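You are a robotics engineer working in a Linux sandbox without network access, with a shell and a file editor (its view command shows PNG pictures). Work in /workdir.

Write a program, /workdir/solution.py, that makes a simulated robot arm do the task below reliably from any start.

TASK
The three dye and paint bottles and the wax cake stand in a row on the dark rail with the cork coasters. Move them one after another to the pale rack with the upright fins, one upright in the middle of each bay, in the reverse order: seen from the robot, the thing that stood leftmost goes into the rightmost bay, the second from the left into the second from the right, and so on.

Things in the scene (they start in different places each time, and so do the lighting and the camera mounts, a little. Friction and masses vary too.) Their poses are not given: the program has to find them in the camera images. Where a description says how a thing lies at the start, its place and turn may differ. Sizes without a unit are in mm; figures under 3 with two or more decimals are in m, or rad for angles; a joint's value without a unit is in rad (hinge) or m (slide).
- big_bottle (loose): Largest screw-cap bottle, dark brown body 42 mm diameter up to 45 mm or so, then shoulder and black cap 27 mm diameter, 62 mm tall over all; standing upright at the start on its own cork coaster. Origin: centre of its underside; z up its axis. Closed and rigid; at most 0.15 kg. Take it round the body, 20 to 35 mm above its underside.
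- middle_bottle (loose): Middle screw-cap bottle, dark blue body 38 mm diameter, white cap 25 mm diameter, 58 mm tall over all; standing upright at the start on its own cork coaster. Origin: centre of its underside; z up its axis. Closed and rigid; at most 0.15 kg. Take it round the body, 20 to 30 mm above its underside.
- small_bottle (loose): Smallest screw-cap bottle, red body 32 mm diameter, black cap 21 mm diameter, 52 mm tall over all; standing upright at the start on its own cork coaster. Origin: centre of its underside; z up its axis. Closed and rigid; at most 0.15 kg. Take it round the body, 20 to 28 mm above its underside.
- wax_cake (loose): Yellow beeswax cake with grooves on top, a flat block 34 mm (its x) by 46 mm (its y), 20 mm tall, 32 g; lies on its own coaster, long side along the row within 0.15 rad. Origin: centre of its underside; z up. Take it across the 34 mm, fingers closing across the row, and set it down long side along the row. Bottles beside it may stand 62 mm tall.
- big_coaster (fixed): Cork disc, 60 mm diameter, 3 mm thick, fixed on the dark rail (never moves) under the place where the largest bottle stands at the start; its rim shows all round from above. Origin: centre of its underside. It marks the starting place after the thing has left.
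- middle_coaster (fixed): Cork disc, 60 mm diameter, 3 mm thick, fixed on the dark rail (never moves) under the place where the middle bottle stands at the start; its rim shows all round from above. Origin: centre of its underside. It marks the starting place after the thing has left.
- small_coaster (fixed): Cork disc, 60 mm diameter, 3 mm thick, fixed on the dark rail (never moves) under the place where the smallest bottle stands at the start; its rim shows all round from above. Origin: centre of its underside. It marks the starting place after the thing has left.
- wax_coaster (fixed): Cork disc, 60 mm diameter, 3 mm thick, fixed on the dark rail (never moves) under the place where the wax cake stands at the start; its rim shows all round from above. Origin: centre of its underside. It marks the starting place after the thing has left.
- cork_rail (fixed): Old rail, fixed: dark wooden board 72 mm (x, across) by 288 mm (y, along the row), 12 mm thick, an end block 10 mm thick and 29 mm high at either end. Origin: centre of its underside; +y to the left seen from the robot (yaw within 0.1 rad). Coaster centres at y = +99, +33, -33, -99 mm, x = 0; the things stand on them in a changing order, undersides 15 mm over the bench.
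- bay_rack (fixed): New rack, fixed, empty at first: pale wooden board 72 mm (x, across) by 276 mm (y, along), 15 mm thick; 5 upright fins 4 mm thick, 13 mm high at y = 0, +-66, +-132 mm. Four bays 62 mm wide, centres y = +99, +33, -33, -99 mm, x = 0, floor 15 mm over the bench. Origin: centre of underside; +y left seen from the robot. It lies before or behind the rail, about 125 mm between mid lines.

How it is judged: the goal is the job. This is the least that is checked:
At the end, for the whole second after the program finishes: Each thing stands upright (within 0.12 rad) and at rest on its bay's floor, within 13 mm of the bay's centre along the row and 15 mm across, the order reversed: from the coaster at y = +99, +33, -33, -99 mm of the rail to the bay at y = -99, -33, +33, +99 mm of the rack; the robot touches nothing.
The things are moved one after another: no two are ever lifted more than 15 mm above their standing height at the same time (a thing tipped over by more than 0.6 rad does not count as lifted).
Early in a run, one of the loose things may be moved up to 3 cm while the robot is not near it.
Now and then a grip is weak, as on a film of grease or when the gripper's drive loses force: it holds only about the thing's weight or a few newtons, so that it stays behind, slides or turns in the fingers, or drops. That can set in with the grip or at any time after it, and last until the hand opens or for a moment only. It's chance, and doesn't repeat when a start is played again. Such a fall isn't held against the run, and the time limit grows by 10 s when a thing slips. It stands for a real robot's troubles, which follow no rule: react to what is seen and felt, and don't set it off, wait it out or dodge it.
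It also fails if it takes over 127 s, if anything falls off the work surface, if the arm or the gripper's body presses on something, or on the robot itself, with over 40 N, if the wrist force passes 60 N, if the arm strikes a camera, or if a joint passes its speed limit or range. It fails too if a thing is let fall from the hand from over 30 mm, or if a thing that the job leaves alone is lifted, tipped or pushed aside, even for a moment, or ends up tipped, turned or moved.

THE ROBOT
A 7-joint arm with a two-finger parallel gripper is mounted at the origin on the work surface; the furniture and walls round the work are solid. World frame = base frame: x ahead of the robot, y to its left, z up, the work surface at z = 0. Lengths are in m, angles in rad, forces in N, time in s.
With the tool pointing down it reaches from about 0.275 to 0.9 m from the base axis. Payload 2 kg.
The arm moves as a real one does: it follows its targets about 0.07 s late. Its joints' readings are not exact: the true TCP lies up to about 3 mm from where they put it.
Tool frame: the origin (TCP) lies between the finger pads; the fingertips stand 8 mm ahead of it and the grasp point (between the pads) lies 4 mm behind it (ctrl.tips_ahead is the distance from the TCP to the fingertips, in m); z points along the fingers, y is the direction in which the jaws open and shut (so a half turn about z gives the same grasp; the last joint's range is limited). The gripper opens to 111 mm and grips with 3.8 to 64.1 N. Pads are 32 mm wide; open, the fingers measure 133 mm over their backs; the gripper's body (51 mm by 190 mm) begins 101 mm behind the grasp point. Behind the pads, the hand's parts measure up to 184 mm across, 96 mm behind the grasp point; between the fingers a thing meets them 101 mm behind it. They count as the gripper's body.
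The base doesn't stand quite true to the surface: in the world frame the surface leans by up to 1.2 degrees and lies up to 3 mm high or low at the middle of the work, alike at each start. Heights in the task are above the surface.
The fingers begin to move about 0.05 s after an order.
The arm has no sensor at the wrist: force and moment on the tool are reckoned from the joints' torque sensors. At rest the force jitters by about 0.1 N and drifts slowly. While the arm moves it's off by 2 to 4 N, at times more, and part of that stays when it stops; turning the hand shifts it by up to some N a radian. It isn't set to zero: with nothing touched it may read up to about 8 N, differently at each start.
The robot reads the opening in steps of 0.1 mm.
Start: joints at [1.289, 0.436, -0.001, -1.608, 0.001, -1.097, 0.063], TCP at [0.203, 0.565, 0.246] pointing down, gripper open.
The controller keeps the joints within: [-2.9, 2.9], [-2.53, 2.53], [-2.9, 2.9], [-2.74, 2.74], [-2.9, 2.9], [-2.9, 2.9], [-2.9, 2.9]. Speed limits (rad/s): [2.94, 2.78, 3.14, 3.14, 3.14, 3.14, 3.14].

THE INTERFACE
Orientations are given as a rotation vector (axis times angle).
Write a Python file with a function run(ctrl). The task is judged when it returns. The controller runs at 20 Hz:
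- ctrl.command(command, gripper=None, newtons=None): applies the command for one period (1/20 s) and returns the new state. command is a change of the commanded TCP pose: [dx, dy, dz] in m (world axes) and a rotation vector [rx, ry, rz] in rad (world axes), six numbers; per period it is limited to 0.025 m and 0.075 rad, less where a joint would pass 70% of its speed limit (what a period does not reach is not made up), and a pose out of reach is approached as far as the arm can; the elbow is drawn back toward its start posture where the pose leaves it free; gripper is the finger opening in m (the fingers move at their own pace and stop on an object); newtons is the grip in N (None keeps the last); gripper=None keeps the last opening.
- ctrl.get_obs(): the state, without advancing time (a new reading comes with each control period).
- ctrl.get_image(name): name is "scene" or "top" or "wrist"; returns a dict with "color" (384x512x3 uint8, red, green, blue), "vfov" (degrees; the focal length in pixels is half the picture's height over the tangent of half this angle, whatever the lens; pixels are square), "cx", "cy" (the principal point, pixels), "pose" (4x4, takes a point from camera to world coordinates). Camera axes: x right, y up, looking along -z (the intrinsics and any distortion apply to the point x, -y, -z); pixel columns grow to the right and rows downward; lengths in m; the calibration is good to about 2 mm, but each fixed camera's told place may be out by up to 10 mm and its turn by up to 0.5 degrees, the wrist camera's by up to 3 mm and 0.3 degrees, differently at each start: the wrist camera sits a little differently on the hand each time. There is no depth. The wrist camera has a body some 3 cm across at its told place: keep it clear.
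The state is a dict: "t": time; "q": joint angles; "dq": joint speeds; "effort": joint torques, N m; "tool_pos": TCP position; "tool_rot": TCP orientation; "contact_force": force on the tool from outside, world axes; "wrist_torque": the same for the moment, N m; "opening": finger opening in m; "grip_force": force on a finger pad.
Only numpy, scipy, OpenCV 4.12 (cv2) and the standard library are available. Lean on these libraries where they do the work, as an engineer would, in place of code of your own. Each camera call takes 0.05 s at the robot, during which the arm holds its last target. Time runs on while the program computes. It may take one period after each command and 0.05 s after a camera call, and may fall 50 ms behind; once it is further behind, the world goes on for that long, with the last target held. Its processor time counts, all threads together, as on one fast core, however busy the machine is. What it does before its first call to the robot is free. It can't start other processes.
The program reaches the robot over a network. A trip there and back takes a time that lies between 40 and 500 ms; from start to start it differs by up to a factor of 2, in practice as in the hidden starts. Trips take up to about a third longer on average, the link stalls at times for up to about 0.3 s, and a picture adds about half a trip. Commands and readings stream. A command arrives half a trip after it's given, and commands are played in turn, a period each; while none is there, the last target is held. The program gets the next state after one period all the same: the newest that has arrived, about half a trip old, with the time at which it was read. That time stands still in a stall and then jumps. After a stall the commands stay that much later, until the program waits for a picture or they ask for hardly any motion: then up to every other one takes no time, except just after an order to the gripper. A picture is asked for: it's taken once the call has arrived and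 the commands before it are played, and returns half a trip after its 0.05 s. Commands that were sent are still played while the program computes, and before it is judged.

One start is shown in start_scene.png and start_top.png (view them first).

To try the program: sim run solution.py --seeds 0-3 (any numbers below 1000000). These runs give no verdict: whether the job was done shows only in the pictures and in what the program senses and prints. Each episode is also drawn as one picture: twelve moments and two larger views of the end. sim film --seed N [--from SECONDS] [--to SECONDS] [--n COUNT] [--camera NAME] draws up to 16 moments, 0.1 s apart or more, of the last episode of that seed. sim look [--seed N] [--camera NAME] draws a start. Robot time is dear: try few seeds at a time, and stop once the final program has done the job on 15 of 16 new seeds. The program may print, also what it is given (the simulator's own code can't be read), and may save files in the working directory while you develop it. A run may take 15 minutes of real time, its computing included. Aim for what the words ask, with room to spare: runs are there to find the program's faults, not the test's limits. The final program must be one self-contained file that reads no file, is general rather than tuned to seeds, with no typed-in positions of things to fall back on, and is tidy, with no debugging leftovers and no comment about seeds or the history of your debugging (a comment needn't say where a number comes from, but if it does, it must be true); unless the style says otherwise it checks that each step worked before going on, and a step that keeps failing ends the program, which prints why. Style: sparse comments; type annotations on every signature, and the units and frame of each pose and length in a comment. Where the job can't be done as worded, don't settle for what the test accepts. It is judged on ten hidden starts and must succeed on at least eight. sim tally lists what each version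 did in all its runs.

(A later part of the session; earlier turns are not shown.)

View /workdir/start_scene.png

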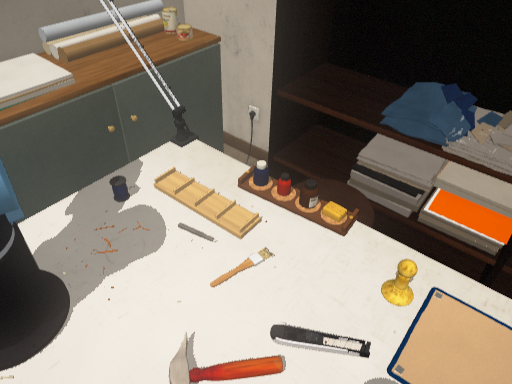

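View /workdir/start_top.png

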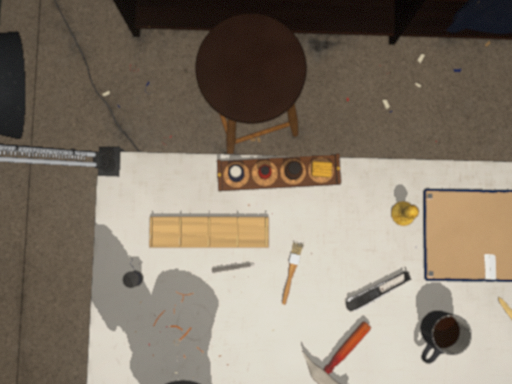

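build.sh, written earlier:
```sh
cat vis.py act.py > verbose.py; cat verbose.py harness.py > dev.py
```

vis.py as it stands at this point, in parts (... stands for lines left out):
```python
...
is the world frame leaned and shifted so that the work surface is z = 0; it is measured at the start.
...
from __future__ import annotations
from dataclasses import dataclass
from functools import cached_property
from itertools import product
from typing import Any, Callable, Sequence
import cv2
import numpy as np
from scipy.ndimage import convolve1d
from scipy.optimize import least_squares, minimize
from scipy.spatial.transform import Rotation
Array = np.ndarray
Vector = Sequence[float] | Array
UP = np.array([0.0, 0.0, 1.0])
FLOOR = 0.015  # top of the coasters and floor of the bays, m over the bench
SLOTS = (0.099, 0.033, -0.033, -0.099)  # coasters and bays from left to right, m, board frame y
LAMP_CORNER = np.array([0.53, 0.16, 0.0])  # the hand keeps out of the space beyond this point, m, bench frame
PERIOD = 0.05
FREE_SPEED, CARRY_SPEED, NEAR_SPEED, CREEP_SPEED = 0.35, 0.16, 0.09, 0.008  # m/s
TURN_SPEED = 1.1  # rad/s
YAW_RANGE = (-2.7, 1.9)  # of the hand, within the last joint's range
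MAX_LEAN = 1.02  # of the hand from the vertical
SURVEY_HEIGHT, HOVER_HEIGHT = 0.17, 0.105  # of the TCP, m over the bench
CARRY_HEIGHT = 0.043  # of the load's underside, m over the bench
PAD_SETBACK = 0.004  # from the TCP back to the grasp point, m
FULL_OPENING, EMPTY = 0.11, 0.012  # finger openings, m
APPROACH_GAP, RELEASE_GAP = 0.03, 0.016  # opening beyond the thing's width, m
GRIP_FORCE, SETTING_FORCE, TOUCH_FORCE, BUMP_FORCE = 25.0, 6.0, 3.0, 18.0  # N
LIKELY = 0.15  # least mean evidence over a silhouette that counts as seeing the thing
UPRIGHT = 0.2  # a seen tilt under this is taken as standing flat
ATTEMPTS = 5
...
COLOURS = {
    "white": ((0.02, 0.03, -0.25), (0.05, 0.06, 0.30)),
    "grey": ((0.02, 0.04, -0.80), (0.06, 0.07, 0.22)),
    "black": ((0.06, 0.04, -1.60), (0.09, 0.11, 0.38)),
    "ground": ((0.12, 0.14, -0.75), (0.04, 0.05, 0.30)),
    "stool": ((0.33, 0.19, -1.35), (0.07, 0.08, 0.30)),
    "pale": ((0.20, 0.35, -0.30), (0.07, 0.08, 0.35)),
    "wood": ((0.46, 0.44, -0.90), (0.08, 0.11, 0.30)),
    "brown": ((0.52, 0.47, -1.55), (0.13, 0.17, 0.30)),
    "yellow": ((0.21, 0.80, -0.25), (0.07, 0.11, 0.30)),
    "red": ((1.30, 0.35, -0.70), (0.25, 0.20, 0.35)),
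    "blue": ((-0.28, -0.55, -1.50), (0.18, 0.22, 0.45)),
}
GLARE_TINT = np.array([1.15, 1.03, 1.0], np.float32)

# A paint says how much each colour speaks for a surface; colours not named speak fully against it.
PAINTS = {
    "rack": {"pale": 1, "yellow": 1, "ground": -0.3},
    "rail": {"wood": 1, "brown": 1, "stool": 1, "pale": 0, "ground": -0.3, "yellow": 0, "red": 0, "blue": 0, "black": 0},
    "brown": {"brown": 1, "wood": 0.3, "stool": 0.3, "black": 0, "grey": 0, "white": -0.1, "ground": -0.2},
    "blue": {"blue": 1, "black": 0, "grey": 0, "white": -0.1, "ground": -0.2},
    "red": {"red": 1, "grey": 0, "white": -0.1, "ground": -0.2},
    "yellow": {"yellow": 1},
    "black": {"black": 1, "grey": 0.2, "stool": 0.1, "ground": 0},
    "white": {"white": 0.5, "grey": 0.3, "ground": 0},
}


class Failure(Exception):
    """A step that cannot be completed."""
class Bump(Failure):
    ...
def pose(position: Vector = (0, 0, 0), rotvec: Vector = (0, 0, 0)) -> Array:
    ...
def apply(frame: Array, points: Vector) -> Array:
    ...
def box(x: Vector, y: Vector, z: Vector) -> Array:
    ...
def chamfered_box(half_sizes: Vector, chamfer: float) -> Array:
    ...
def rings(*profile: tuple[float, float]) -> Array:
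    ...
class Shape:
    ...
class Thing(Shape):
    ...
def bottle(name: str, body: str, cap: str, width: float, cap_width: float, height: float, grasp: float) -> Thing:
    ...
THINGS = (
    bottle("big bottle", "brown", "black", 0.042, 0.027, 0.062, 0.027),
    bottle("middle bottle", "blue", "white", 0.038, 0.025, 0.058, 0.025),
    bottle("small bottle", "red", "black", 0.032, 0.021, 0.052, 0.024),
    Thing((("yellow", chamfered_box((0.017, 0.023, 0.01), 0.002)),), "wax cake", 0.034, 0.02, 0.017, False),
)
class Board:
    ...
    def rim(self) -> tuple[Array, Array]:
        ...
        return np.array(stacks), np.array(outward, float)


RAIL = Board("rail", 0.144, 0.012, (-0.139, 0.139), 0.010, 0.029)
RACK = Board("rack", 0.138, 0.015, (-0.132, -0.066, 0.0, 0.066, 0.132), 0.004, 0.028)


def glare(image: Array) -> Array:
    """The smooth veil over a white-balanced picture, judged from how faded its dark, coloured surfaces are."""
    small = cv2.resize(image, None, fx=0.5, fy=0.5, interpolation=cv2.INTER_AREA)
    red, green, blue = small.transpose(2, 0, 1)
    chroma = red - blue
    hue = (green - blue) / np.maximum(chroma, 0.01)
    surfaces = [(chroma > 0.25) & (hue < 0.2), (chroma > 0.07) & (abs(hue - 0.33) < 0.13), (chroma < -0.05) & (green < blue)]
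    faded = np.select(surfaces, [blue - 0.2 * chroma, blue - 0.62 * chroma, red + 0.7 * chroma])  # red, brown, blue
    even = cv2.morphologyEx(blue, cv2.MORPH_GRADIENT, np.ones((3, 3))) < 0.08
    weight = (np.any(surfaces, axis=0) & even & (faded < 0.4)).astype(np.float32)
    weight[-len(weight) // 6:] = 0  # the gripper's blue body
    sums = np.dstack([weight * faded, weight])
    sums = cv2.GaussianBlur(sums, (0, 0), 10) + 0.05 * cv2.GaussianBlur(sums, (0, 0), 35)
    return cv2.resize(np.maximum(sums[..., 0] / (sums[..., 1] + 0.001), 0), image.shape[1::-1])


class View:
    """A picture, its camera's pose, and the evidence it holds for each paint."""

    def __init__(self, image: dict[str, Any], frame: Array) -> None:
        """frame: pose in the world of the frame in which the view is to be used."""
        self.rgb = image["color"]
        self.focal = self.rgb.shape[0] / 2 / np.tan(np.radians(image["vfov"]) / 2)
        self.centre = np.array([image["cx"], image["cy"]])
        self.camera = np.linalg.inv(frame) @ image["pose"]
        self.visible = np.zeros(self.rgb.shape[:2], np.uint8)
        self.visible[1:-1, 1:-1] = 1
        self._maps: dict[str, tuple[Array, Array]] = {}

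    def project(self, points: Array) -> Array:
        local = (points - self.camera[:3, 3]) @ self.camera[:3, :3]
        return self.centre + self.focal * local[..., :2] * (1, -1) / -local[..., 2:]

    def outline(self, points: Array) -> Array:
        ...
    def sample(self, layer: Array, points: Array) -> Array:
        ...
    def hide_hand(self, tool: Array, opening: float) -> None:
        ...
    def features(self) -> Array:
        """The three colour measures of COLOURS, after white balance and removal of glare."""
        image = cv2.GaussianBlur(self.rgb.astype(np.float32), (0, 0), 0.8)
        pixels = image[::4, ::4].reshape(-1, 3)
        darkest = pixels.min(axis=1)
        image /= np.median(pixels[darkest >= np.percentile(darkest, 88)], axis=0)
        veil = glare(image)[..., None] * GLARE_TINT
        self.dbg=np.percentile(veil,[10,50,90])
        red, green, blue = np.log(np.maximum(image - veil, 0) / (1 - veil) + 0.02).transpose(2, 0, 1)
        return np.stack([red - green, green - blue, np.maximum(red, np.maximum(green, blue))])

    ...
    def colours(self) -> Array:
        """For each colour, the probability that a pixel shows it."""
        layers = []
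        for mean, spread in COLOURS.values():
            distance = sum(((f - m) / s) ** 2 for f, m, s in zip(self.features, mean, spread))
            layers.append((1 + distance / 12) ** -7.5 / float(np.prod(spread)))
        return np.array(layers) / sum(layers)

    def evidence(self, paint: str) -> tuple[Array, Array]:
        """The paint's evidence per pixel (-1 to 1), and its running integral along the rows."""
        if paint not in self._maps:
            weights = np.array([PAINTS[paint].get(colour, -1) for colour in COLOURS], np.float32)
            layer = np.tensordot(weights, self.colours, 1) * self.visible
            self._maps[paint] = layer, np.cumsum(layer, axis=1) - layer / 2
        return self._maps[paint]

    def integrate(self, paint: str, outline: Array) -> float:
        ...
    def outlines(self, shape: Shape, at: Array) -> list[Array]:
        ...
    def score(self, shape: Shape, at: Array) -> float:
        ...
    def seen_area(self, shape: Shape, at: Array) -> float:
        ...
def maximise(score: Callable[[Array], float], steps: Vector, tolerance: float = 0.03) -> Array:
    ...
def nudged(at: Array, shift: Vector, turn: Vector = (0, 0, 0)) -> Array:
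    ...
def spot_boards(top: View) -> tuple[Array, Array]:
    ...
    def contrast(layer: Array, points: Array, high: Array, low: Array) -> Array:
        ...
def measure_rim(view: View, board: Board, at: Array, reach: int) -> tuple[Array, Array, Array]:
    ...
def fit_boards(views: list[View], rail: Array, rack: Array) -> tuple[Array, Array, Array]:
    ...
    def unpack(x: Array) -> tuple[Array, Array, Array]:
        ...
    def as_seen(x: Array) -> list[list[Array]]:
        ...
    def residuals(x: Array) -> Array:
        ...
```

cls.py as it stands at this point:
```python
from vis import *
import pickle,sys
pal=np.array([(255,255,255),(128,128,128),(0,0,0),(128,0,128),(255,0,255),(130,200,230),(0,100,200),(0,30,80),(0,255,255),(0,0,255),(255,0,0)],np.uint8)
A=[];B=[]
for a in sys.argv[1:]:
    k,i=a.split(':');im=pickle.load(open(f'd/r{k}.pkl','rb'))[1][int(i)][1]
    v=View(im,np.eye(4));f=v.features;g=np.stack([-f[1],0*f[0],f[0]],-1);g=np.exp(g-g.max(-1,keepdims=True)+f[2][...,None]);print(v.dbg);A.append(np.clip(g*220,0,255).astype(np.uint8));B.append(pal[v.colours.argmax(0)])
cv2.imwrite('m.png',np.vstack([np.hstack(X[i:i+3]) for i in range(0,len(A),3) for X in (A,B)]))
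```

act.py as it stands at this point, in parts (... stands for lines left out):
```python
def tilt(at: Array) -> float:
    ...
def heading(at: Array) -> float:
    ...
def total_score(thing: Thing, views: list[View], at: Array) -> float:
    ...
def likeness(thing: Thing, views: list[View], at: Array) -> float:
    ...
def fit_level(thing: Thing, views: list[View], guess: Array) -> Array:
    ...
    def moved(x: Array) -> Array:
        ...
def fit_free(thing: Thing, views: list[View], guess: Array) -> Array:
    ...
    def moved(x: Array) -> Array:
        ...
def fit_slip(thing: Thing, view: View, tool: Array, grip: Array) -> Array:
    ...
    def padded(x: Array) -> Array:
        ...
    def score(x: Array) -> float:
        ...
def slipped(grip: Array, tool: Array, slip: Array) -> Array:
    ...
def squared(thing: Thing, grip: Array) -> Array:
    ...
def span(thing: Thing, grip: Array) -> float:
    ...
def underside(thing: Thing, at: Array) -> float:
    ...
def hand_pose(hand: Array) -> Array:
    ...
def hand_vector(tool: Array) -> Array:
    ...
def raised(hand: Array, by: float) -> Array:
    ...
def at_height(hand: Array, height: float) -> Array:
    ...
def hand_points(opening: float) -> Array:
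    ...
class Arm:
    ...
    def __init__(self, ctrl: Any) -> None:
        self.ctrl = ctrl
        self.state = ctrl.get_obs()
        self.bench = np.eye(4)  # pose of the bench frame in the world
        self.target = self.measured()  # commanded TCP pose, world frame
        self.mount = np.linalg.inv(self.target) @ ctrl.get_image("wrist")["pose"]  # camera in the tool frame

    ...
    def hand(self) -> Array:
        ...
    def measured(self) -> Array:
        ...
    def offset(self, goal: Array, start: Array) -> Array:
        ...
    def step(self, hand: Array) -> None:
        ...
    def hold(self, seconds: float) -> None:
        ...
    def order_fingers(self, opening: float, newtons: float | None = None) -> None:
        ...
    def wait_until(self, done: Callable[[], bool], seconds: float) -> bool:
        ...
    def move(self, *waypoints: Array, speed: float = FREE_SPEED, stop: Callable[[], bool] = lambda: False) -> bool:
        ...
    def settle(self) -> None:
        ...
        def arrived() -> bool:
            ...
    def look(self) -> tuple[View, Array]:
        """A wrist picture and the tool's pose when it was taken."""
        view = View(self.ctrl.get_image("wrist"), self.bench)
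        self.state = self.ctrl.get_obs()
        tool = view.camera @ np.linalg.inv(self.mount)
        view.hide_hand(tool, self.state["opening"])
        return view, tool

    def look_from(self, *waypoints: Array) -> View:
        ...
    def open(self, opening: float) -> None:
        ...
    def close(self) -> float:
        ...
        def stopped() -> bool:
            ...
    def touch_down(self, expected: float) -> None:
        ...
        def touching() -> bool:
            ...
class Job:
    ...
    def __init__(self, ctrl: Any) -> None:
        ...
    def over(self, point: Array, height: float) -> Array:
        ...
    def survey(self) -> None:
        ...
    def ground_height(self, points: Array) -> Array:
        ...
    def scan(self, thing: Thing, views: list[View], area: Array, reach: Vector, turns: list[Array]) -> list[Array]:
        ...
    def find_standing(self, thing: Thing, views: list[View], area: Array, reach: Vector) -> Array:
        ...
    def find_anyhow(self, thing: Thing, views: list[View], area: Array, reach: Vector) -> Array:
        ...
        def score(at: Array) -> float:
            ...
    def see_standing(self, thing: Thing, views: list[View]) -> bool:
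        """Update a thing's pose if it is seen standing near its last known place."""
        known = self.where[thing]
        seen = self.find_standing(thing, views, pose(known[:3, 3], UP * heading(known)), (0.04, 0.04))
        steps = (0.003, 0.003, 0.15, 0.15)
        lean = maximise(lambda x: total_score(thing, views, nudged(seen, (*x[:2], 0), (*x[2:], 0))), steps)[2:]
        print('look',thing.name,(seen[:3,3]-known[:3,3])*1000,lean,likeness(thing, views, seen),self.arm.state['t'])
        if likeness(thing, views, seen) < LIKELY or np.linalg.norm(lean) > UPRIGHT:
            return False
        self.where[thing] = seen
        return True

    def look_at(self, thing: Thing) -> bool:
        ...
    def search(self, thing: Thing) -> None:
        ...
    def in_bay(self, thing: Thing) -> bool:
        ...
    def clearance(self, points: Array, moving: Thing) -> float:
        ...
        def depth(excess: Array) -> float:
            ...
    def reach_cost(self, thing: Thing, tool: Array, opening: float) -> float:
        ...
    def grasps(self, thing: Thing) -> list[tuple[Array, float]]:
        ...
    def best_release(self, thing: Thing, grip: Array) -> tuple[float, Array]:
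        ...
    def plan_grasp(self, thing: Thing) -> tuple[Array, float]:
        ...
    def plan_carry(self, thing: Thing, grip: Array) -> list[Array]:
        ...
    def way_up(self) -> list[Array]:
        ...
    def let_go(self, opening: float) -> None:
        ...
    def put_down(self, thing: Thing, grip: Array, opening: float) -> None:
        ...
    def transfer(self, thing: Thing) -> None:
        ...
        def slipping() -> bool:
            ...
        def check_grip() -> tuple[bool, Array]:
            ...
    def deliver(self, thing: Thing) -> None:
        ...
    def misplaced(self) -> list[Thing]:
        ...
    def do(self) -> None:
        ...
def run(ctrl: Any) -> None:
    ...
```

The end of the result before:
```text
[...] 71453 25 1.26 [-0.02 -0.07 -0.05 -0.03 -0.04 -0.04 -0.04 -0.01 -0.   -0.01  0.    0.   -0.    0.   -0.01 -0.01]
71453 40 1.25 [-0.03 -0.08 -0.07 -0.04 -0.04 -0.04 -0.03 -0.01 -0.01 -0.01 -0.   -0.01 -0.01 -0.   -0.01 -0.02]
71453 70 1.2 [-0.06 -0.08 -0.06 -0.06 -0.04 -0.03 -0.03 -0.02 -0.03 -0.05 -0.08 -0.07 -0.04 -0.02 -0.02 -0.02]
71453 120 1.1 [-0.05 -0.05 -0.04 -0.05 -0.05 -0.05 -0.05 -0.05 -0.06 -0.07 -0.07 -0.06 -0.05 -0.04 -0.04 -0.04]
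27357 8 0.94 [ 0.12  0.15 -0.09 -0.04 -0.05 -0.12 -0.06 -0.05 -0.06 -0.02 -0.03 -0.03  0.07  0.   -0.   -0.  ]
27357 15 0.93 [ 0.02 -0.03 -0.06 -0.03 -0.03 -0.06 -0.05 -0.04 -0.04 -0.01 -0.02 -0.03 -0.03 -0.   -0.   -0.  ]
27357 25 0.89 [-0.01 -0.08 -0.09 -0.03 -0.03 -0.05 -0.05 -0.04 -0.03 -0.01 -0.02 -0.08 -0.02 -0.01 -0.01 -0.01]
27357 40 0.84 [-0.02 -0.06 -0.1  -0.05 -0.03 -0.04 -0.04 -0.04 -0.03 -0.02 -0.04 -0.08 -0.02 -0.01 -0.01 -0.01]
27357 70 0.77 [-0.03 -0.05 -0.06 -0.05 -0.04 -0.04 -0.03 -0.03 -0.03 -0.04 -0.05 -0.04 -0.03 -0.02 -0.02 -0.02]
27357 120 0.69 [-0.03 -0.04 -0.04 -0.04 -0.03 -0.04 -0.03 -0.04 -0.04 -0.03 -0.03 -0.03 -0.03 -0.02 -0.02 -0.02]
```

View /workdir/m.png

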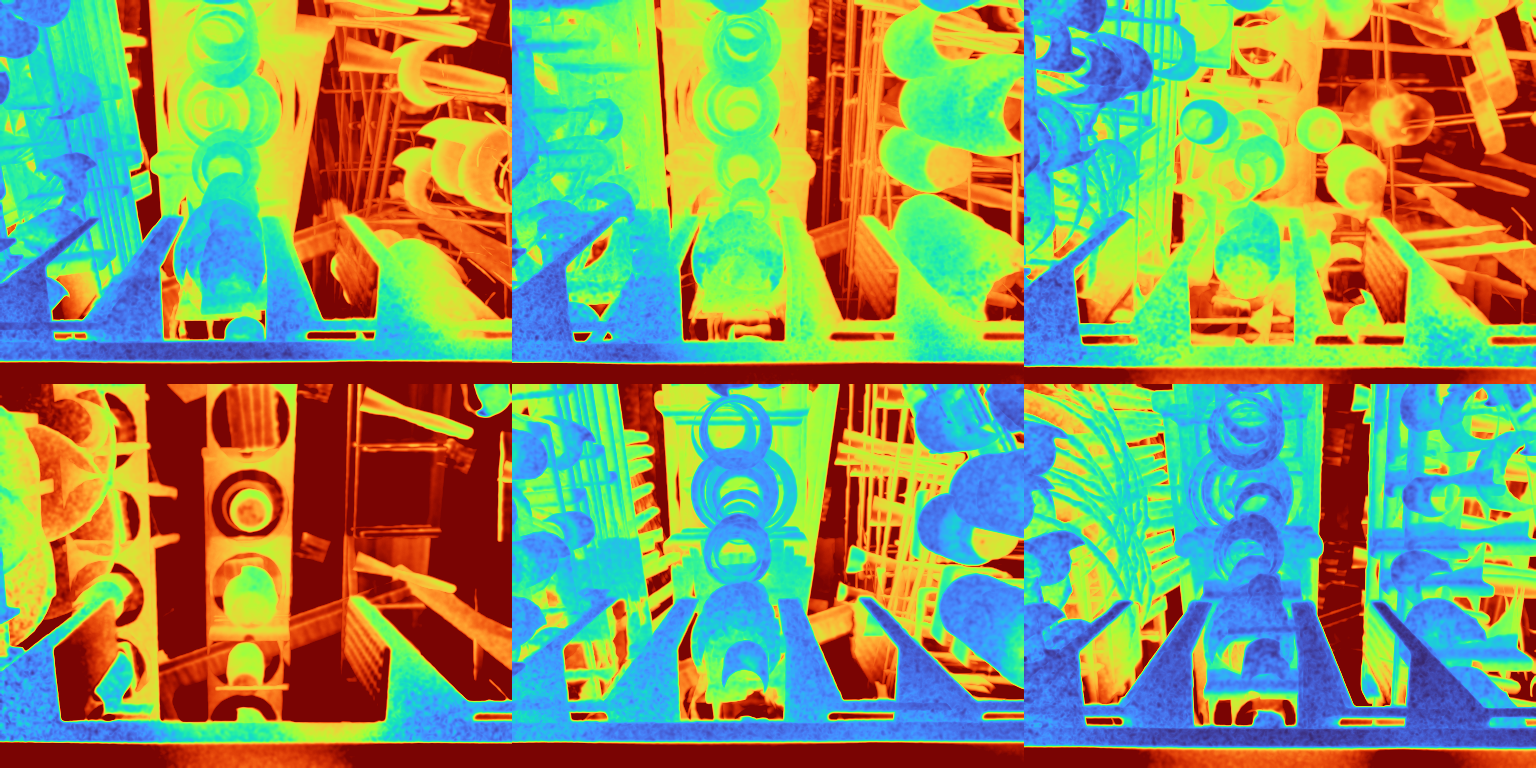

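```bash
cd /workdir; python3 - <<'E'
s=open('vis.py').read()
i=s.index('def glare(');j=s.index('class View:')
s=s[:i]+'''def colour_measures(image: Array) -> Array:
    red, green, blue = np.log(np.maximum(image, 0) + 0.02).transpose(2, 0, 1)
    return np.stack([red - green, green - blue, np.maximum(red, np.maximum(green, blue))])


def colour_densities(measures: Array) -> Array:
    """For each of COLOURS, how well each pixel fits it (heavy-tailed)."""
    layers = []
    for mean, spread in COLOURS.values():
        distance = sum(((layer - m) / s) ** 2 for layer, m, s in zip(measures, mean, spread))
        layers.append((1 + distance / 12) ** -7.5 / float(np.prod(spread)))
    return np.array(layers)


def unsmudged(image: Array, visible: Array) -> Array:
    """A smudge on the lens mixes in a blurred copy of the picture: take out as much as makes the colours fit best."""
    small = image[2::4, 2::4]
    haze = cv2.GaussianBlur(small, (0, 0), 6)
    even = cv2.morphologyEx(small.mean(axis=2), cv2.MORPH_GRADIENT, np.ones((2, 2))) < 0.15
    gains = np.linspace(0, 1, 6, dtype=np.float32)
    fits = []
    for gain in gains:
        density = colour_densities(colour_measures(small + gain * (small - haze))).sum(axis=0)
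        fits.append(cv2.GaussianBlur(np.log(density + 0.1) * even * visible[2::4, 2::4], (0, 0), 9) - 0.03 * gain)
    gain = cv2.GaussianBlur(gains[np.argmax(fits, axis=0)], (0, 0), 4)
    unsmudged.dbg=gain
    size = image.shape[1::-1]
    return image + cv2.resize(gain, size)[..., None] * (image - cv2.resize(haze, size))


'''+s[j:]
i=s.index('        veil = glare');j=s.index('    def evidence')
s=s[:i]+'''        return colour_measures(unsmudged(image, self.visible))

    @cached_property
    def colours(self) -> Array:
        """For each colour, the probability that a pixel shows it."""
        densities = colour_densities(self.features)
        return densities / densities.sum(axis=0)

'''+s[j:]
s=s.replace("GLARE_TINT = np.array([1.15, 1.03, 1.0], np.float32)\n\n","").replace("and removal of glare","and removal of haze")
s=s.replace('''

# A paint says''','''

# A paint says''')
open('vis.py','w').write(s)
E
cat > cls.py <<'E'
from vis import *
import pickle,sys
pal=np.array([(255,255,255),(128,128,128),(0,0,0),(128,0,128),(255,0,255),(130,200,230),(0,100,200),(0,30,80),(0,255,255),(0,0,255),(255,0,0)],np.uint8)
A=[];B=[]
for a in sys.argv[1:]:
    k,i=a.split(':');_,im,o=pickle.load(open(f'd/r{k}.pkl','rb'))[1][int(i)]
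    v=View(im,np.eye(4));v.hide_hand(pose(o['tool_pos'],o['tool_rot']),o['opening'])
    f=v.features;g=np.stack([-f[1],0*f[0],f[0]],-1);g=np.exp(g-g.max(-1,keepdims=True)+f[2][...,None]);A.append(np.clip(g*220,0,255).astype(np.uint8))
    b=pal[v.colours.argmax(0)];b[288:,384:]=cv2.applyColorMap((unsmudged.dbg*255).astype(np.uint8),cv2.COLORMAP_TURBO);B.append(b)
cv2.imwrite('m.png',np.vstack([np.hstack(X[i:i+3]) for i in range(0,len(A),3) for X in (A,B)]))
E
python3 cls.py 76001:4 91991:4 14663:-2 22441:10 22441:9 71453:-1
```

View /workdir/m.png

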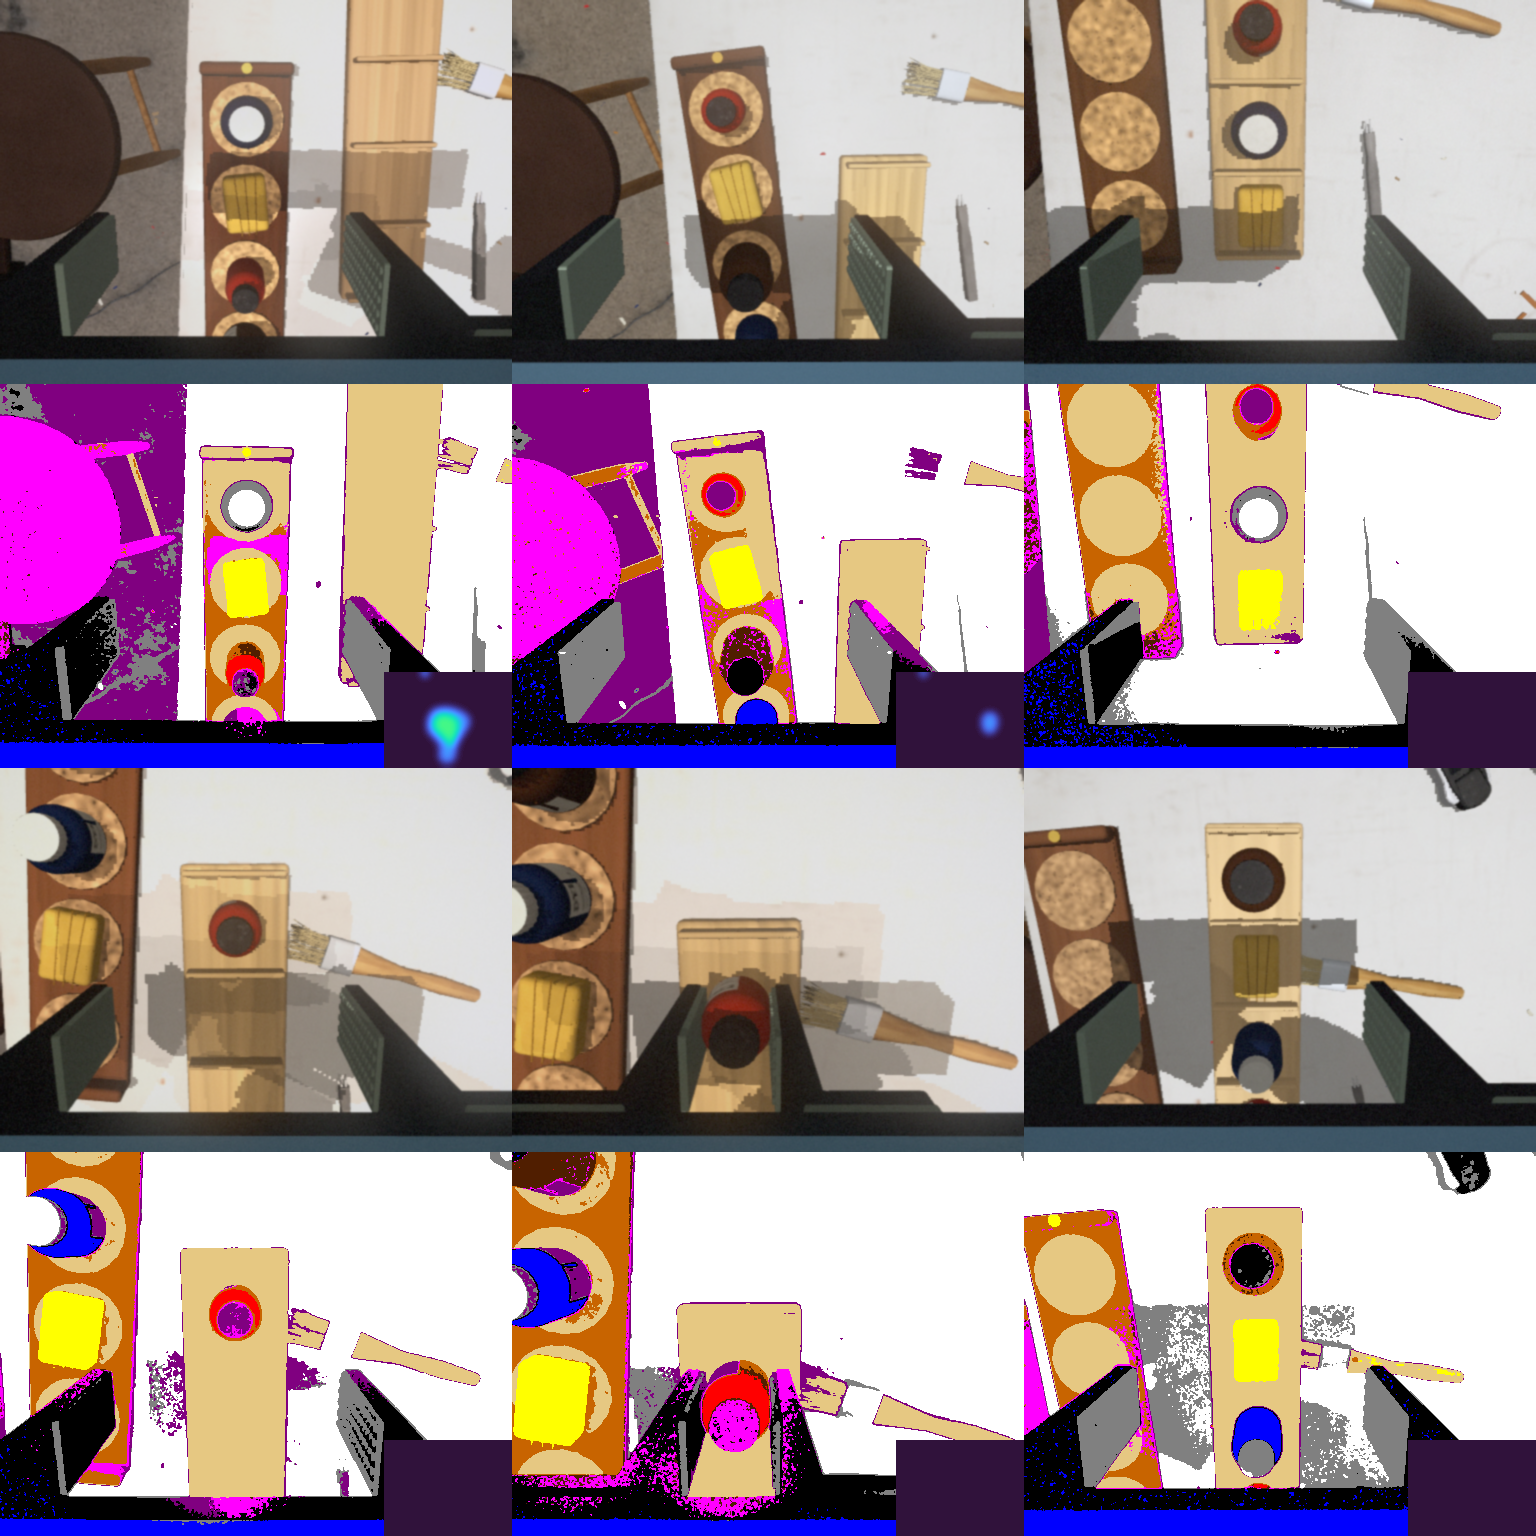

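```bash
cd /workdir; python3 - <<'E'
s=open('vis.py').read()
i=s.index('def colour_measures(');j=s.index('class View:')
s=s[:i]+'''class Lens:
    """A smudge on a lens mixes a blurred copy into every picture. Its share at any spot can be
    no larger than the darkest thing yet seen around that spot allows."""

    def __init__(self) -> None:
        self.share: Array | float = 0.5

    def learn(self, image: Array) -> None:
        small = cv2.resize(image, None, fx=0.25, fy=0.25, interpolation=cv2.INTER_AREA) - 0.05
        ratio = (small / np.maximum(cv2.GaussianBlur(small, (0, 0), 6), 0.02)).min(axis=2)
        around = cv2.getStructuringElement(cv2.MORPH_ELLIPSE, (17, 17))
        self.share = np.minimum(self.share, cv2.erode(np.maximum(ratio, 0), around))

    def clean(self, image: Array) -> Array:
        small = cv2.resize(image, None, fx=0.25, fy=0.25, interpolation=cv2.INTER_AREA)
        haze, share = (cv2.resize(cv2.GaussianBlur(layer, (0, 0), 6), image.shape[1::-1]) for layer in (small, self.share))
        return (image - share[..., None] * haze) / (1 - share[..., None])


'''+s[j:]
i=s.index('    def __init__(self, image');j=s.index('        self.centre')
s=s[:i]+'''    def __init__(self, image: dict[str, Any], frame: Array, lens: Lens | None = None) -> None:
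        """frame: pose in the world of the frame in which the view is to be used."""
        self.rgb = cv2.GaussianBlur(image["color"].astype(np.float32), (0, 0), 0.8)
        pixels = self.rgb[::4, ::4].reshape(-1, 3)
        darkest = pixels.min(axis=1)
        self.rgb /= np.median(pixels[darkest >= np.percentile(darkest, 88)], axis=0)  # the lit bench is white
        self.lens = lens
        if lens:
            lens.learn(self.rgb)
        self.focal = self.rgb.shape[0] / 2 / np.tan(np.radians(image["vfov"]) / 2)
'''+s[j:]
i=s.index('    @cached_property\n    def features');j=s.index('    def evidence')
s=s[:i]+'''    @cached_property
    def features(self) -> Array:
        """The three measures of COLOURS for each pixel."""
        image = self.lens.clean(self.rgb) if self.lens else self.rgb
        red, green, blue = np.log(np.maximum(image, 0) + 0.02).transpose(2, 0, 1)
        return np.stack([red - green, green - blue, np.maximum(red, np.maximum(green, blue))])

    @cached_property
    def colours(self) -> Array:
        """For each colour, the probability that a pixel shows it."""
        layers = []
        for mean, spread in COLOURS.values():
            distance = sum(((layer - m) / s) ** 2 for layer, m, s in zip(self.features, mean, spread))
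            layers.append((1 + distance / 12) ** -7.5 / float(np.prod(spread)))
        return np.array(layers) / sum(layers)

'''+s[j:]
open('vis.py','w').write(s)
s=open('act.py').read()
s=s.replace('View(self.ctrl.get_image("wrist"), self.bench)','View(self.ctrl.get_image("wrist"), self.bench, self.lens)').replace("        self.bench = np.eye(4)  #","        self.lens = Lens()\n        self.bench = np.eye(4)  #")
open('act.py','w').write(s)
s=open('cls.py').read()
s=s.replace("    v=View(im,np.eye(4));","    I=pickle.load(open(f'd/r{k}.pkl','rb'))[1];ln=Lens();[View(x[1],np.eye(4),ln) for x in I[2:max(6,int(i)%len(I))]]\n    v=View(im,np.eye(4),ln);").replace("unsmudged.dbg*255","ln.share*500")
open('cls.py','w').write(s)
E
python3 cls.py 76001:4 91991:4 14663:-2 22441:10 22441:9 71453:3
```

View /workdir/m.png

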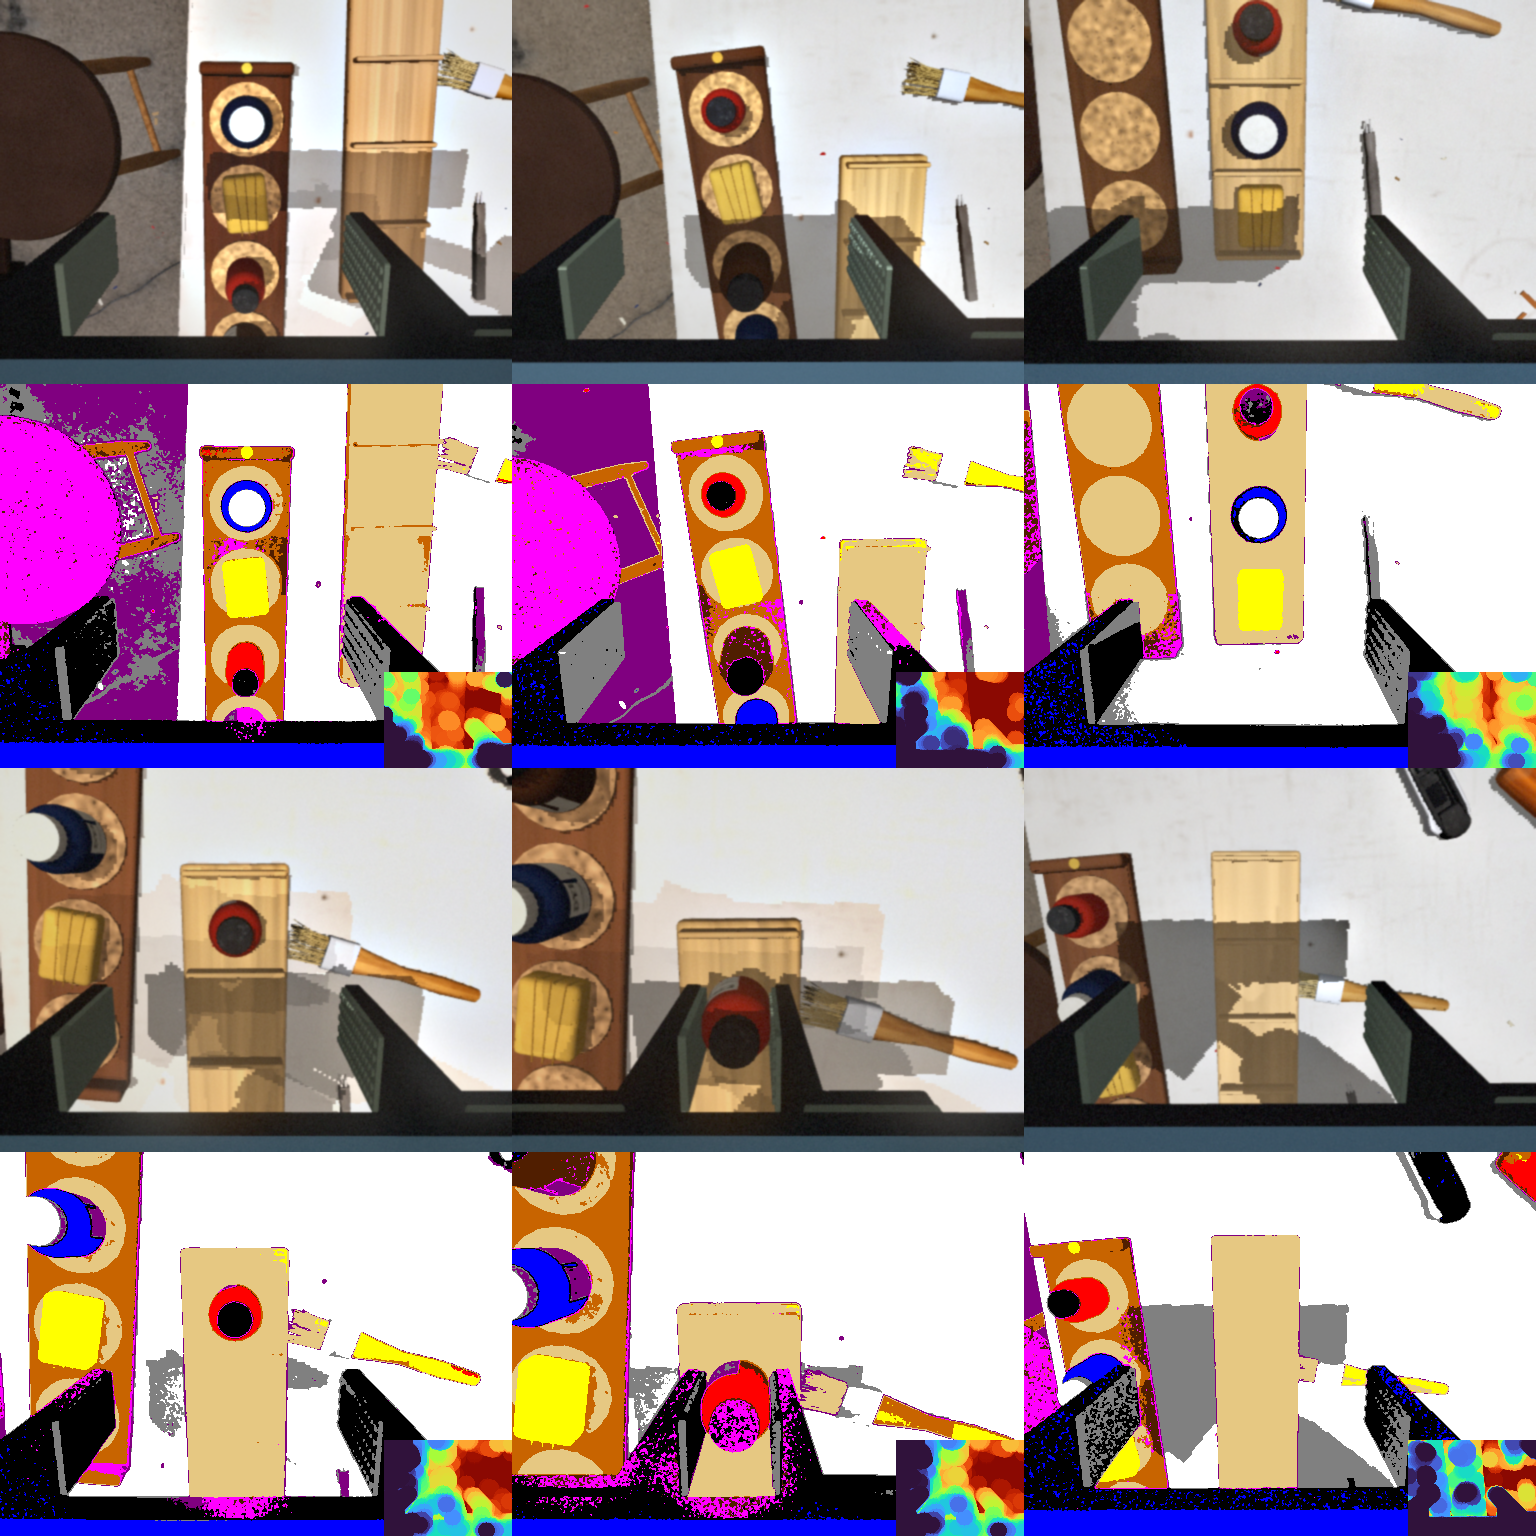

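```bash
cd /workdir; python3 - <<'E'
import pickle,numpy as np
np.set_printoptions(precision=1,suppress=True,linewidth=250)
for k in (91991,14663,71453,27357):
    log,ims=pickle.load(open(f'd/r{k}.pkl','rb'))
    for i,l in enumerate(log):
        if l[2]==6.0:
            j=next(j for j in range(i+1,len(log)) if log[j][1])
            f=np.array([x[3]['contact_force'][2] for x in log[i:j+8]]);print(k,round(l[3]['t']),j-i,f-f[0])
    g=np.array([(l[3]['grip_force'],l[3]['opening']) for l in log])
E
python3 - <<'E'
s=open('/workdir/vis.py').read()
s=s.replace("INTER_AREA) - 0.05","INTER_AREA) - 0.035")
s=s.replace('"stool": 0.1, "ground": 0}','"stool": 0.6, "ground": 0}').replace('"blue": {"blue": 1, "black": 0,','"blue": {"blue": 1, "black": 0.5, "stool": 0,').replace('"yellow": 1, "ground": -0.3}','"yellow": 1, "wood": 0.5, "ground": -0.3}')
s=s.replace('"red": {"red": 1, ','"red": {"red": 1, "wood": -0.5, "brown": -0.5, ')
open('/workdir/vis.py','w').write(s)
s=open('/workdir/act.py').read()
s=s.replace('''        steps = (0.003, 0.003, 0.15, 0.15)
        lean = maximise(lambda x: total_score(thing, views, nudged(seen, (*x[:2], 0), (*x[2:], 0))), steps)[2:]
''','''        lean = np.zeros(2)
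        if thing.is_bottle:
            steps = (0.003, 0.003, 0.15, 0.15)
            lean = maximise(lambda x: total_score(thing, views, nudged(seen, (*x[:2], 0), (*x[2:], 0))), steps)[2:]
''')
open('/workdir/act.py','w').write(s)
E
cat > replay.py <<'E'
import pickle,sys,numpy as np,importlib
import verbose as S
np.set_printoptions(precision=3,suppress=True,linewidth=200)
class Fake:
    def __init__(s,k):
        s.log,s.ims=pickle.load(open(f'd/r{k}.pkl','rb'));s.o=dict(s.ims[0][2]);s.i=0;s.T=S.pose(s.o['tool_pos'],s.o['tool_rot'])
    def get_obs(s): return dict(s.o)
    def command(s,c,gripper=None,newtons=None):
        s.T=S.nudged(s.T,c[:3],c[3:]);s.o['tool_pos']=s.T[:3,3].copy();s.o['tool_rot']=S.Rotation.from_matrix(s.T[:3,:3]).as_rotvec();s.o['t']+=.05
        if gripper is not None and newtons!=6: s.o['opening']=gripper if gripper else s.ims[s.i][2]['opening']
        return dict(s.o)
    def get_image(s,n):
        s.i+=1;s.o['opening']=s.ims[s.i-1][2]['opening'];return s.ims[s.i-1][1]
try: S.run(Fake(sys.argv[1]))
except IndexError: print('end of log')
E
sh build.sh; for k in 91991 14663 22441 76001; do OMP_NUM_THREADS=1 python3 replay.py $k > o$k 2>&1 & done; wait; cat o91991 o14663 o22441 o76001 | grep -v -e route -e TOUCH -e final
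```

```text
91991 18 31 [ 0.  -0.  -0.1 -0.1  0.  -0.1 -0.2  0.2  0.3  0.7  0.7 -0.2 -0.1  0.2  0.3  0.4 -0.4 -0.4 -0.5 -0.5 -0.1 -0.2 -0.1 -0.1 -0.1 -0.2 -0.2 -0.4 -0.4  8.1 12.2 12.8 13.2 12.6 13.  12.2  2.   0.3  0.2]
91991 31 23 [ 0.   0.2  0.3  0.1  0.1  0.1  0.3  0.3  0.7  1.5  1.4  0.8  0.6  1.2  1.1  0.6  0.7  1.1  0.8  0.8  0.7  9.9 12.6 14.6 14.7 14.6 14.5 13.7  9.3  2.   2. ]
91991 44 35 [ 0.  -0.1 -0.1 -0.1  0.   0.1  0.2  0.6  0.5  0.6  1.1  1.2  0.7 -0.6  0.1  0.3  0.4  0.3 -0.  -0.2 -0.4 -0.6 -0.7 -0.6 -0.6 -0.3 -0.1 -0.3 -0.2 -0.4 -0.3 -0.2  0.  10.8 12.3 12.4 12.3 11.7 11.5 11.4 -0.6  0.2  0.3]
91991 59 35 [ 0.   0.2  0.2  0.1  0.  -0.  -0.1  0.1  0.1  0.1  0.3 -0.4 -0.1  0.2  0.2  0.1 -0.   0.2  0.1  0.   0.1 -0.   0.1  0.1 -0.1 -0.  -0.3 -0.3 -0.4 -0.3 -0.6 -0.6 -0.5 10.5 13.2 13.3 12.9 13.1 13.2 12.4  1.7  0.2 -0.2]
14663 16 34 [ 0.  -0.2 -0.2 -0.2 -0.1 -0.1  0.1  0.3  0.7  0.4  0.2 -0.4  0.2  0.4  0.3  0.3  0.8  0.7  0.8  0.7  0.9  0.8  0.8  0.7  0.5  0.7  0.8  1.   1.1  0.9  1.   0.8 10.6 15.2 14.8 14.8 14.2  2.6  2.4  2.2  2.2  2.1]
14663 27 33 [ 0.  -0.1 -0.1 -0.3 -0.2  0.3  0.9  0.8  0.7  0.8  0.5  0.6  0.7  0.4  0.6  0.8  0.5  0.6  0.5  0.6  0.7  0.8  0.8  1.1  1.1  1.   0.8  1.   1.   1.1  1.  12.7 14.7 14.7 14.9 14.   1.7  1.5  1.3  1.5  1.4]
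14663 38 21 [ 0.  -0.1 -0.1 -0.1  0.1  0.5 -0.1  0.7  0.8  0.1 -0.6 -0.1 -0.3 -0.3 -0.4 -0.7 -0.5 -0.3  0.   4.   9.7 11.5 14.8 14.3  1.3  1.7  1.2  1.2  1.4]
14663 50 30 [ 0.   0.  -0.1  0.   0.2  0.2  0.2  0.5  1.1  1.   0.5  1.   1.1  1.2  1.   0.7  0.5  0.7  0.7  0.6  0.4  0.4  0.3  0.4  0.4  0.3 -0.1  0.1 10.  12.  12.5 12.5 11.   1.3  0.3  0.3  0.3  0.3]
71453 19 35 [ 0.   0.1  0.2  0.2  0.2  0.2  0.2  0.2  0.5  1.1  1.2  1.2  0.8  1.5  1.   1.3  1.7  1.3  1.   1.2  1.3  1.3  1.3  1.3  1.2  1.   1.1  1.   1.   1.   1.2  1.1  0.9 10.5 14.7 15.  15.  14.5 14.7 14.6  7.7  2.8  2.7]
71453 32 35 [ 0.  -0.1 -0.1 -0.2 -0.1 -0.   0.   0.   0.4  0.9  0.9  1.   1.   1.   0.5  1.   0.9  1.1  1.5  1.1  0.9  1.   1.1  1.   1.   0.9  0.7  0.8  0.6  0.3  0.3  0.4  0.2  6.4 13.4 13.4 13.6 13.9 13.8 13.5  2.4 -0.1  0.5]
71453 45 33 [ 0.   0.   0.   0.1  0.1  0.1 -0.   0.2  0.4  0.4  0.7  0.8  0.5  0.8  0.8  0.9  0.5  0.4  0.4  0.4  0.4  0.5  0.6  0.5  0.5  0.6  0.7  0.5  0.3  0.5  0.6 14.2 14.  14.2 14.  14.1 14.1 14.1  6.7  1.9  1.7]
71453 59 33 [ 0.   0.1  0.   0.1  0.1  0.1  0.1  0.4  0.9  0.9  0.7  0.7  1.4  1.3  1.5  1.5  1.   1.2  1.   0.7  0.4  0.4  0.4  0.6  0.4  0.9  0.7  0.4  0.7  0.7  1.7 14.9 15.  15.5 15.1 15.  14.8 14.5  6.4  2.3  2.1]
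27357 17 30 [ 0.  -0.  -0.1 -0.2 -0.4 -0.  -0.1  0.3  0.7  1.1  1.   0.6  0.6  1.   1.1  1.5  1.3  1.6  2.   2.1  2.   2.3  2.2  2.3  2.   2.1  2.   2.1  7.9 15.  15.9 16.1 15.7 15.3 15.3 15.3 15.3  2.4]
27357 29 33 [ 0.   0.2  0.2  0.2  0.4  0.1  0.1  0.6  1.6  1.7  1.2  0.9  0.6  0.6  0.3  0.2  0.5  0.5  0.2  0.5  0.7  0.5  0.5  0.5  0.7  0.6  0.9  0.7  0.8  0.7  0.5  5.8 13.  14.5 15.5 15.  14.5  7.8  2.2  2.1  2. ]
27357 42 35 [ 0.  -0.1 -0.1 -0.1 -0.1  0.  -0.   0.5  0.8  1.   1.   0.7  1.1  2.   1.7  1.6  1.6  1.6  2.   2.2  2.3  2.2  1.8  2.   2.   2.   2.   1.8  1.8  1.9  1.9  1.7  1.5  8.1 15.1 15.1 14.9 15.1 14.1  4.4  1.8  1.9  2.1]
27357 56 38 [ 0.  -0.1 -0.1 -0.   0.3  0.4  0.2  0.5  0.2  0.8  0.6  0.4  0.3 -0.2 -0.6 -0.9 -1.1 -1.3 -1.  -0.6 -0.6 -0.7 -0.8 -0.9 -0.7 -1.1 -0.9 -1.  -1.1 -0.7 -0.9 -0.9 -1.  -0.7 -0.7 -0.8  5.1 12.5 13.7 13.2 14.  13.3  9.5  0.8  0.7  0.6]
boards [    2.2    21.4    -6.2    10.9    -8.8    15.5     9.1   -10.      7.5 -1370.8  -883.7    -0.      1.1    10. ] [36, 61, 49, 69, 66, 40, 59, 52]
look middle bottle [-0.947 -1.756  0.   ] [ 0.012 -0.002] 0.611092399124061 6.383299999999986
grip [ 0.547 -0.033  0.036 -1.475  0.     0.   ] 0.0366 0.0 [ 0.    -0.001 -0.008] 0.6290564199076115 8.433299999999987
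check [-0.002 -0.036] [-0.002  0.016] 0.0366 0.0 9.283299999999999
check [-0.002 -0.036] [0.    0.005] 0.0366 0.0 11.233300000000026
look middle bottle [1.354 0.804 0.   ] [ 0.016 -0.006] 0.5417430314864358 15.483300000000087
look big bottle [-0.281 -1.105  0.   ] [ 0.011 -0.004] 0.5976805918271046 16.283300000000096
grip [ 0.553 -0.098  0.038 -1.475  0.     0.   ] 0.04087 0.0 [ 0.    -0.001 -0.008] 0.7458663878939922 18.283300000000125
check [-0.002 -0.034] [0.    0.001] 0.04087 0.0 19.133300000000137
check [-0.002 -0.034] [0.    0.003] 0.04087 0.0 20.483300000000156
look big bottle [1.121 0.173 0.   ] [0.014 0.001] 0.6189177517352017 24.733300000000217
look wax cake [-1.065 -1.228  0.   ] [0. 0.] 0.9131741757064399 25.58330000000023
grip [ 0.559 -0.165  0.032 -1.341  0.     0.   ] 0.033916 0.0 [-0.001 -0.001  0.007] 0.9557090355130092 27.73330000000026
check [0. 0.] [0. 0.] 0.033916 0.0 28.58330000000027
check [0. 0.] [0.001 0.   ] 0.033916 0.0 30.783300000000303
look wax cake [0.768 0.178 0.   ] [0. 0.] 0.9154371094123981 35.08330000000014
look small bottle [-0.896 -0.677  0.   ] [ 0.039 -0.014] 0.6587034456584596 36.23330000000008
grip [ 0.565 -0.23   0.035 -1.475  0.     0.   ] 0.030744 0.0 [-0.    -0.001 -0.006] 0.6943556522622799 38.28329999999996
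check [-0.002 -0.042] [0.001 0.011] 0.030744 0.0 39.13329999999991
check [-0.002 -0.042] [0.   0.01] 0.030744 0.0 42.18329999999974
look small bottle [0.972 0.001 0.   ] [ 0.031 -0.024] 0.6646512849919202 46.4332999999995
look middle bottle [ 0.362 -0.08   0.   ] [ 0.006 -0.001] 0.4800505468209813 47.78329999999942
look big bottle [ 0.229 -0.059  0.   ] [0.007 0.003] 0.5527214429009756 47.78329999999942
look wax cake [-0.245  0.205  0.   ] [0. 0.] 0.9044144872904712 47.78329999999942
look small bottle [-0.3   0.58  0.  ] [ 0.064 -0.013] 0.5819542216686278 47.78329999999942
done: each thing was seen standing in its bay
boards [    1.2     9.4     4.8     2.3    -7.     -1.8     1.9    -7.3    -9.  -1391.4 -1235.6    -0.6     0.4     6.1] [46, 61, 51, 69, 66, 56, 58, 44]
look big bottle [-0.21  -1.626  0.   ] [ 0.039 -0.016] 0.7380015313038808 6.091699999999987
grip [ 0.547 -0.069  0.038 -1.493  0.     0.   ] 0.040504 0.0 [ 0.001  0.002 -0.008] 0.6762001208093973 8.091699999999982
check [-0.002 -0.037] [0.001 0.007] 0.040504 0.0 8.941699999999994
check [-0.002 -0.037] [0.001 0.008] 0.040504 0.0 11.341700000000028
look big bottle [-1.419 -0.861  0.   ] [ 0.024 -0.008] 0.7232626121196136 15.591700000000088
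look small bottle [-0.466 -0.755  0.   ] [ 0.034 -0.015] 0.6750062916735198 16.4917000000001
grip [ 0.551 -0.136  0.035 -1.493  0.     0.   ] 0.030744 0.0 [ 0.     0.002 -0.006] 0.8096631105960252 18.54170000000013
check [-0.002 -0.035] [0.001 0.004] 0.030744 0.0 19.391700000000142
check [-0.002 -0.035] [-0.    -0.006] 0.030744 0.0 20.991700000000165
look small bottle [-1.306 -0.322  0.   ] [ 0.038 -0.007] 0.7011384178270772 25.241700000000225
look middle bottle [-1.183 -0.817  0.   ] [ 0.022 -0.014] 0.5704141915044209 25.991700000000236
grip [ 0.556 -0.202  0.036 -1.493  0.     0.   ] 0.036844 0.0 [ 0.     0.002 -0.008] 0.5305250155301198 28.041700000000265
check [-0.002 -0.039] [0.002 0.019] 0.036844 0.0 28.891700000000277
check [-0.002 -0.039] [-0.     0.002] 0.036844 0.0 30.4917000000003
look middle bottle [-1.63  -0.113 -0.   ] [ 0.024 -0.016] 0.5351179259135067 34.741700000000165
look wax cake [-1.105 -0.868  0.   ] [0. 0.] 0.9137381711711202 35.641700000000114
grip [ 0.561 -0.268  0.032 -1.432  0.     0.   ] 0.033916 0.0 [-0.     0.002  0.007] 0.9472092726227145 37.741699999999994
check [0. 0.] [-0.  0.] 0.033916 0.0 38.591699999999946
check [0. 0.] [0. 0.] 0.033916 0.0 40.99169999999981
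look wax cake [-1.16  0.03  0.  ] [0. 0.] 0.9206638869004972 45.291699999999565
look big bottle [0.603 0.202 0.   ] [0.016 0.002] 0.6588582881846178 46.64169999999949
look small bottle [0.329 0.424 0.   ] [-0.005 -0.011] 0.568907102152957 46.64169999999949
look middle bottle [-0.085  0.434  0.   ] [ 0.035 -0.003] 0.4653434431889641 46.64169999999949
look wax cake [-0.394  0.575  0.   ] [0. 0.] 0.8611388984971059 46.64169999999949
done: each thing was seen standing in its bay
boards [    2.8    15.2     8.4     8.3    11.3    14.1     6.8    10.7    -3.7 -1247.6 -1009.2    -0.8    -0.3     7.4] [32, 65, 45, 62, 62, 17, 63, 56]
look small bottle [-0.314 -1.248  0.   ] [ 0.039 -0.015] 0.672769566882595 6.191699999999987
grip [ 0.56  -0.176  0.035 -1.597  0.     0.   ] 0.030622 0.0 [ 0.     0.001 -0.007] 0.7552508611809151 8.241699999999984
check [-0.001 -0.038] [0.001 0.003] 0.030622 0.0 9.091699999999996
check [-0.001 -0.038] [ 0.001 -0.001] 0.030622 0.0 10.79170000000002
look small bottle [-1.192 -0.531 -0.   ] [ 0.044 -0.016] 0.6691608561107868 15.091700000000081
look wax cake [ 0.251 -0.569  0.   ] [0. 0.] 0.8624105867658965 15.841700000000092
grip [ 0.559 -0.242  0.032 -1.69   0.     0.   ] 0.110044 0.0 [ 0.039 -0.143  0.12 ] 0.8754777308198799 19.441700000000143
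the fingers did not close on the wax cake
look wax cake [8.284 5.264 0.   ] [0. 0.] 0.0009166513333876386 21.39170000000017
search wax cake [ 0.557 -0.243  0.029] [-0.804 -0.125  0.582] 0.8256537010700029 23.3417000000002
stopped: no room for the hand to take the wax cake to its bay
boards [    2.3     6.4    -2.9   -10.9    -3.9    23.3   -10.2    -4.9    11.5 -1332.1 -1074.9    -1.3     0.8     5.1] [48, 60, 36, 67, 64, 38, 56, 32]
end of log
```

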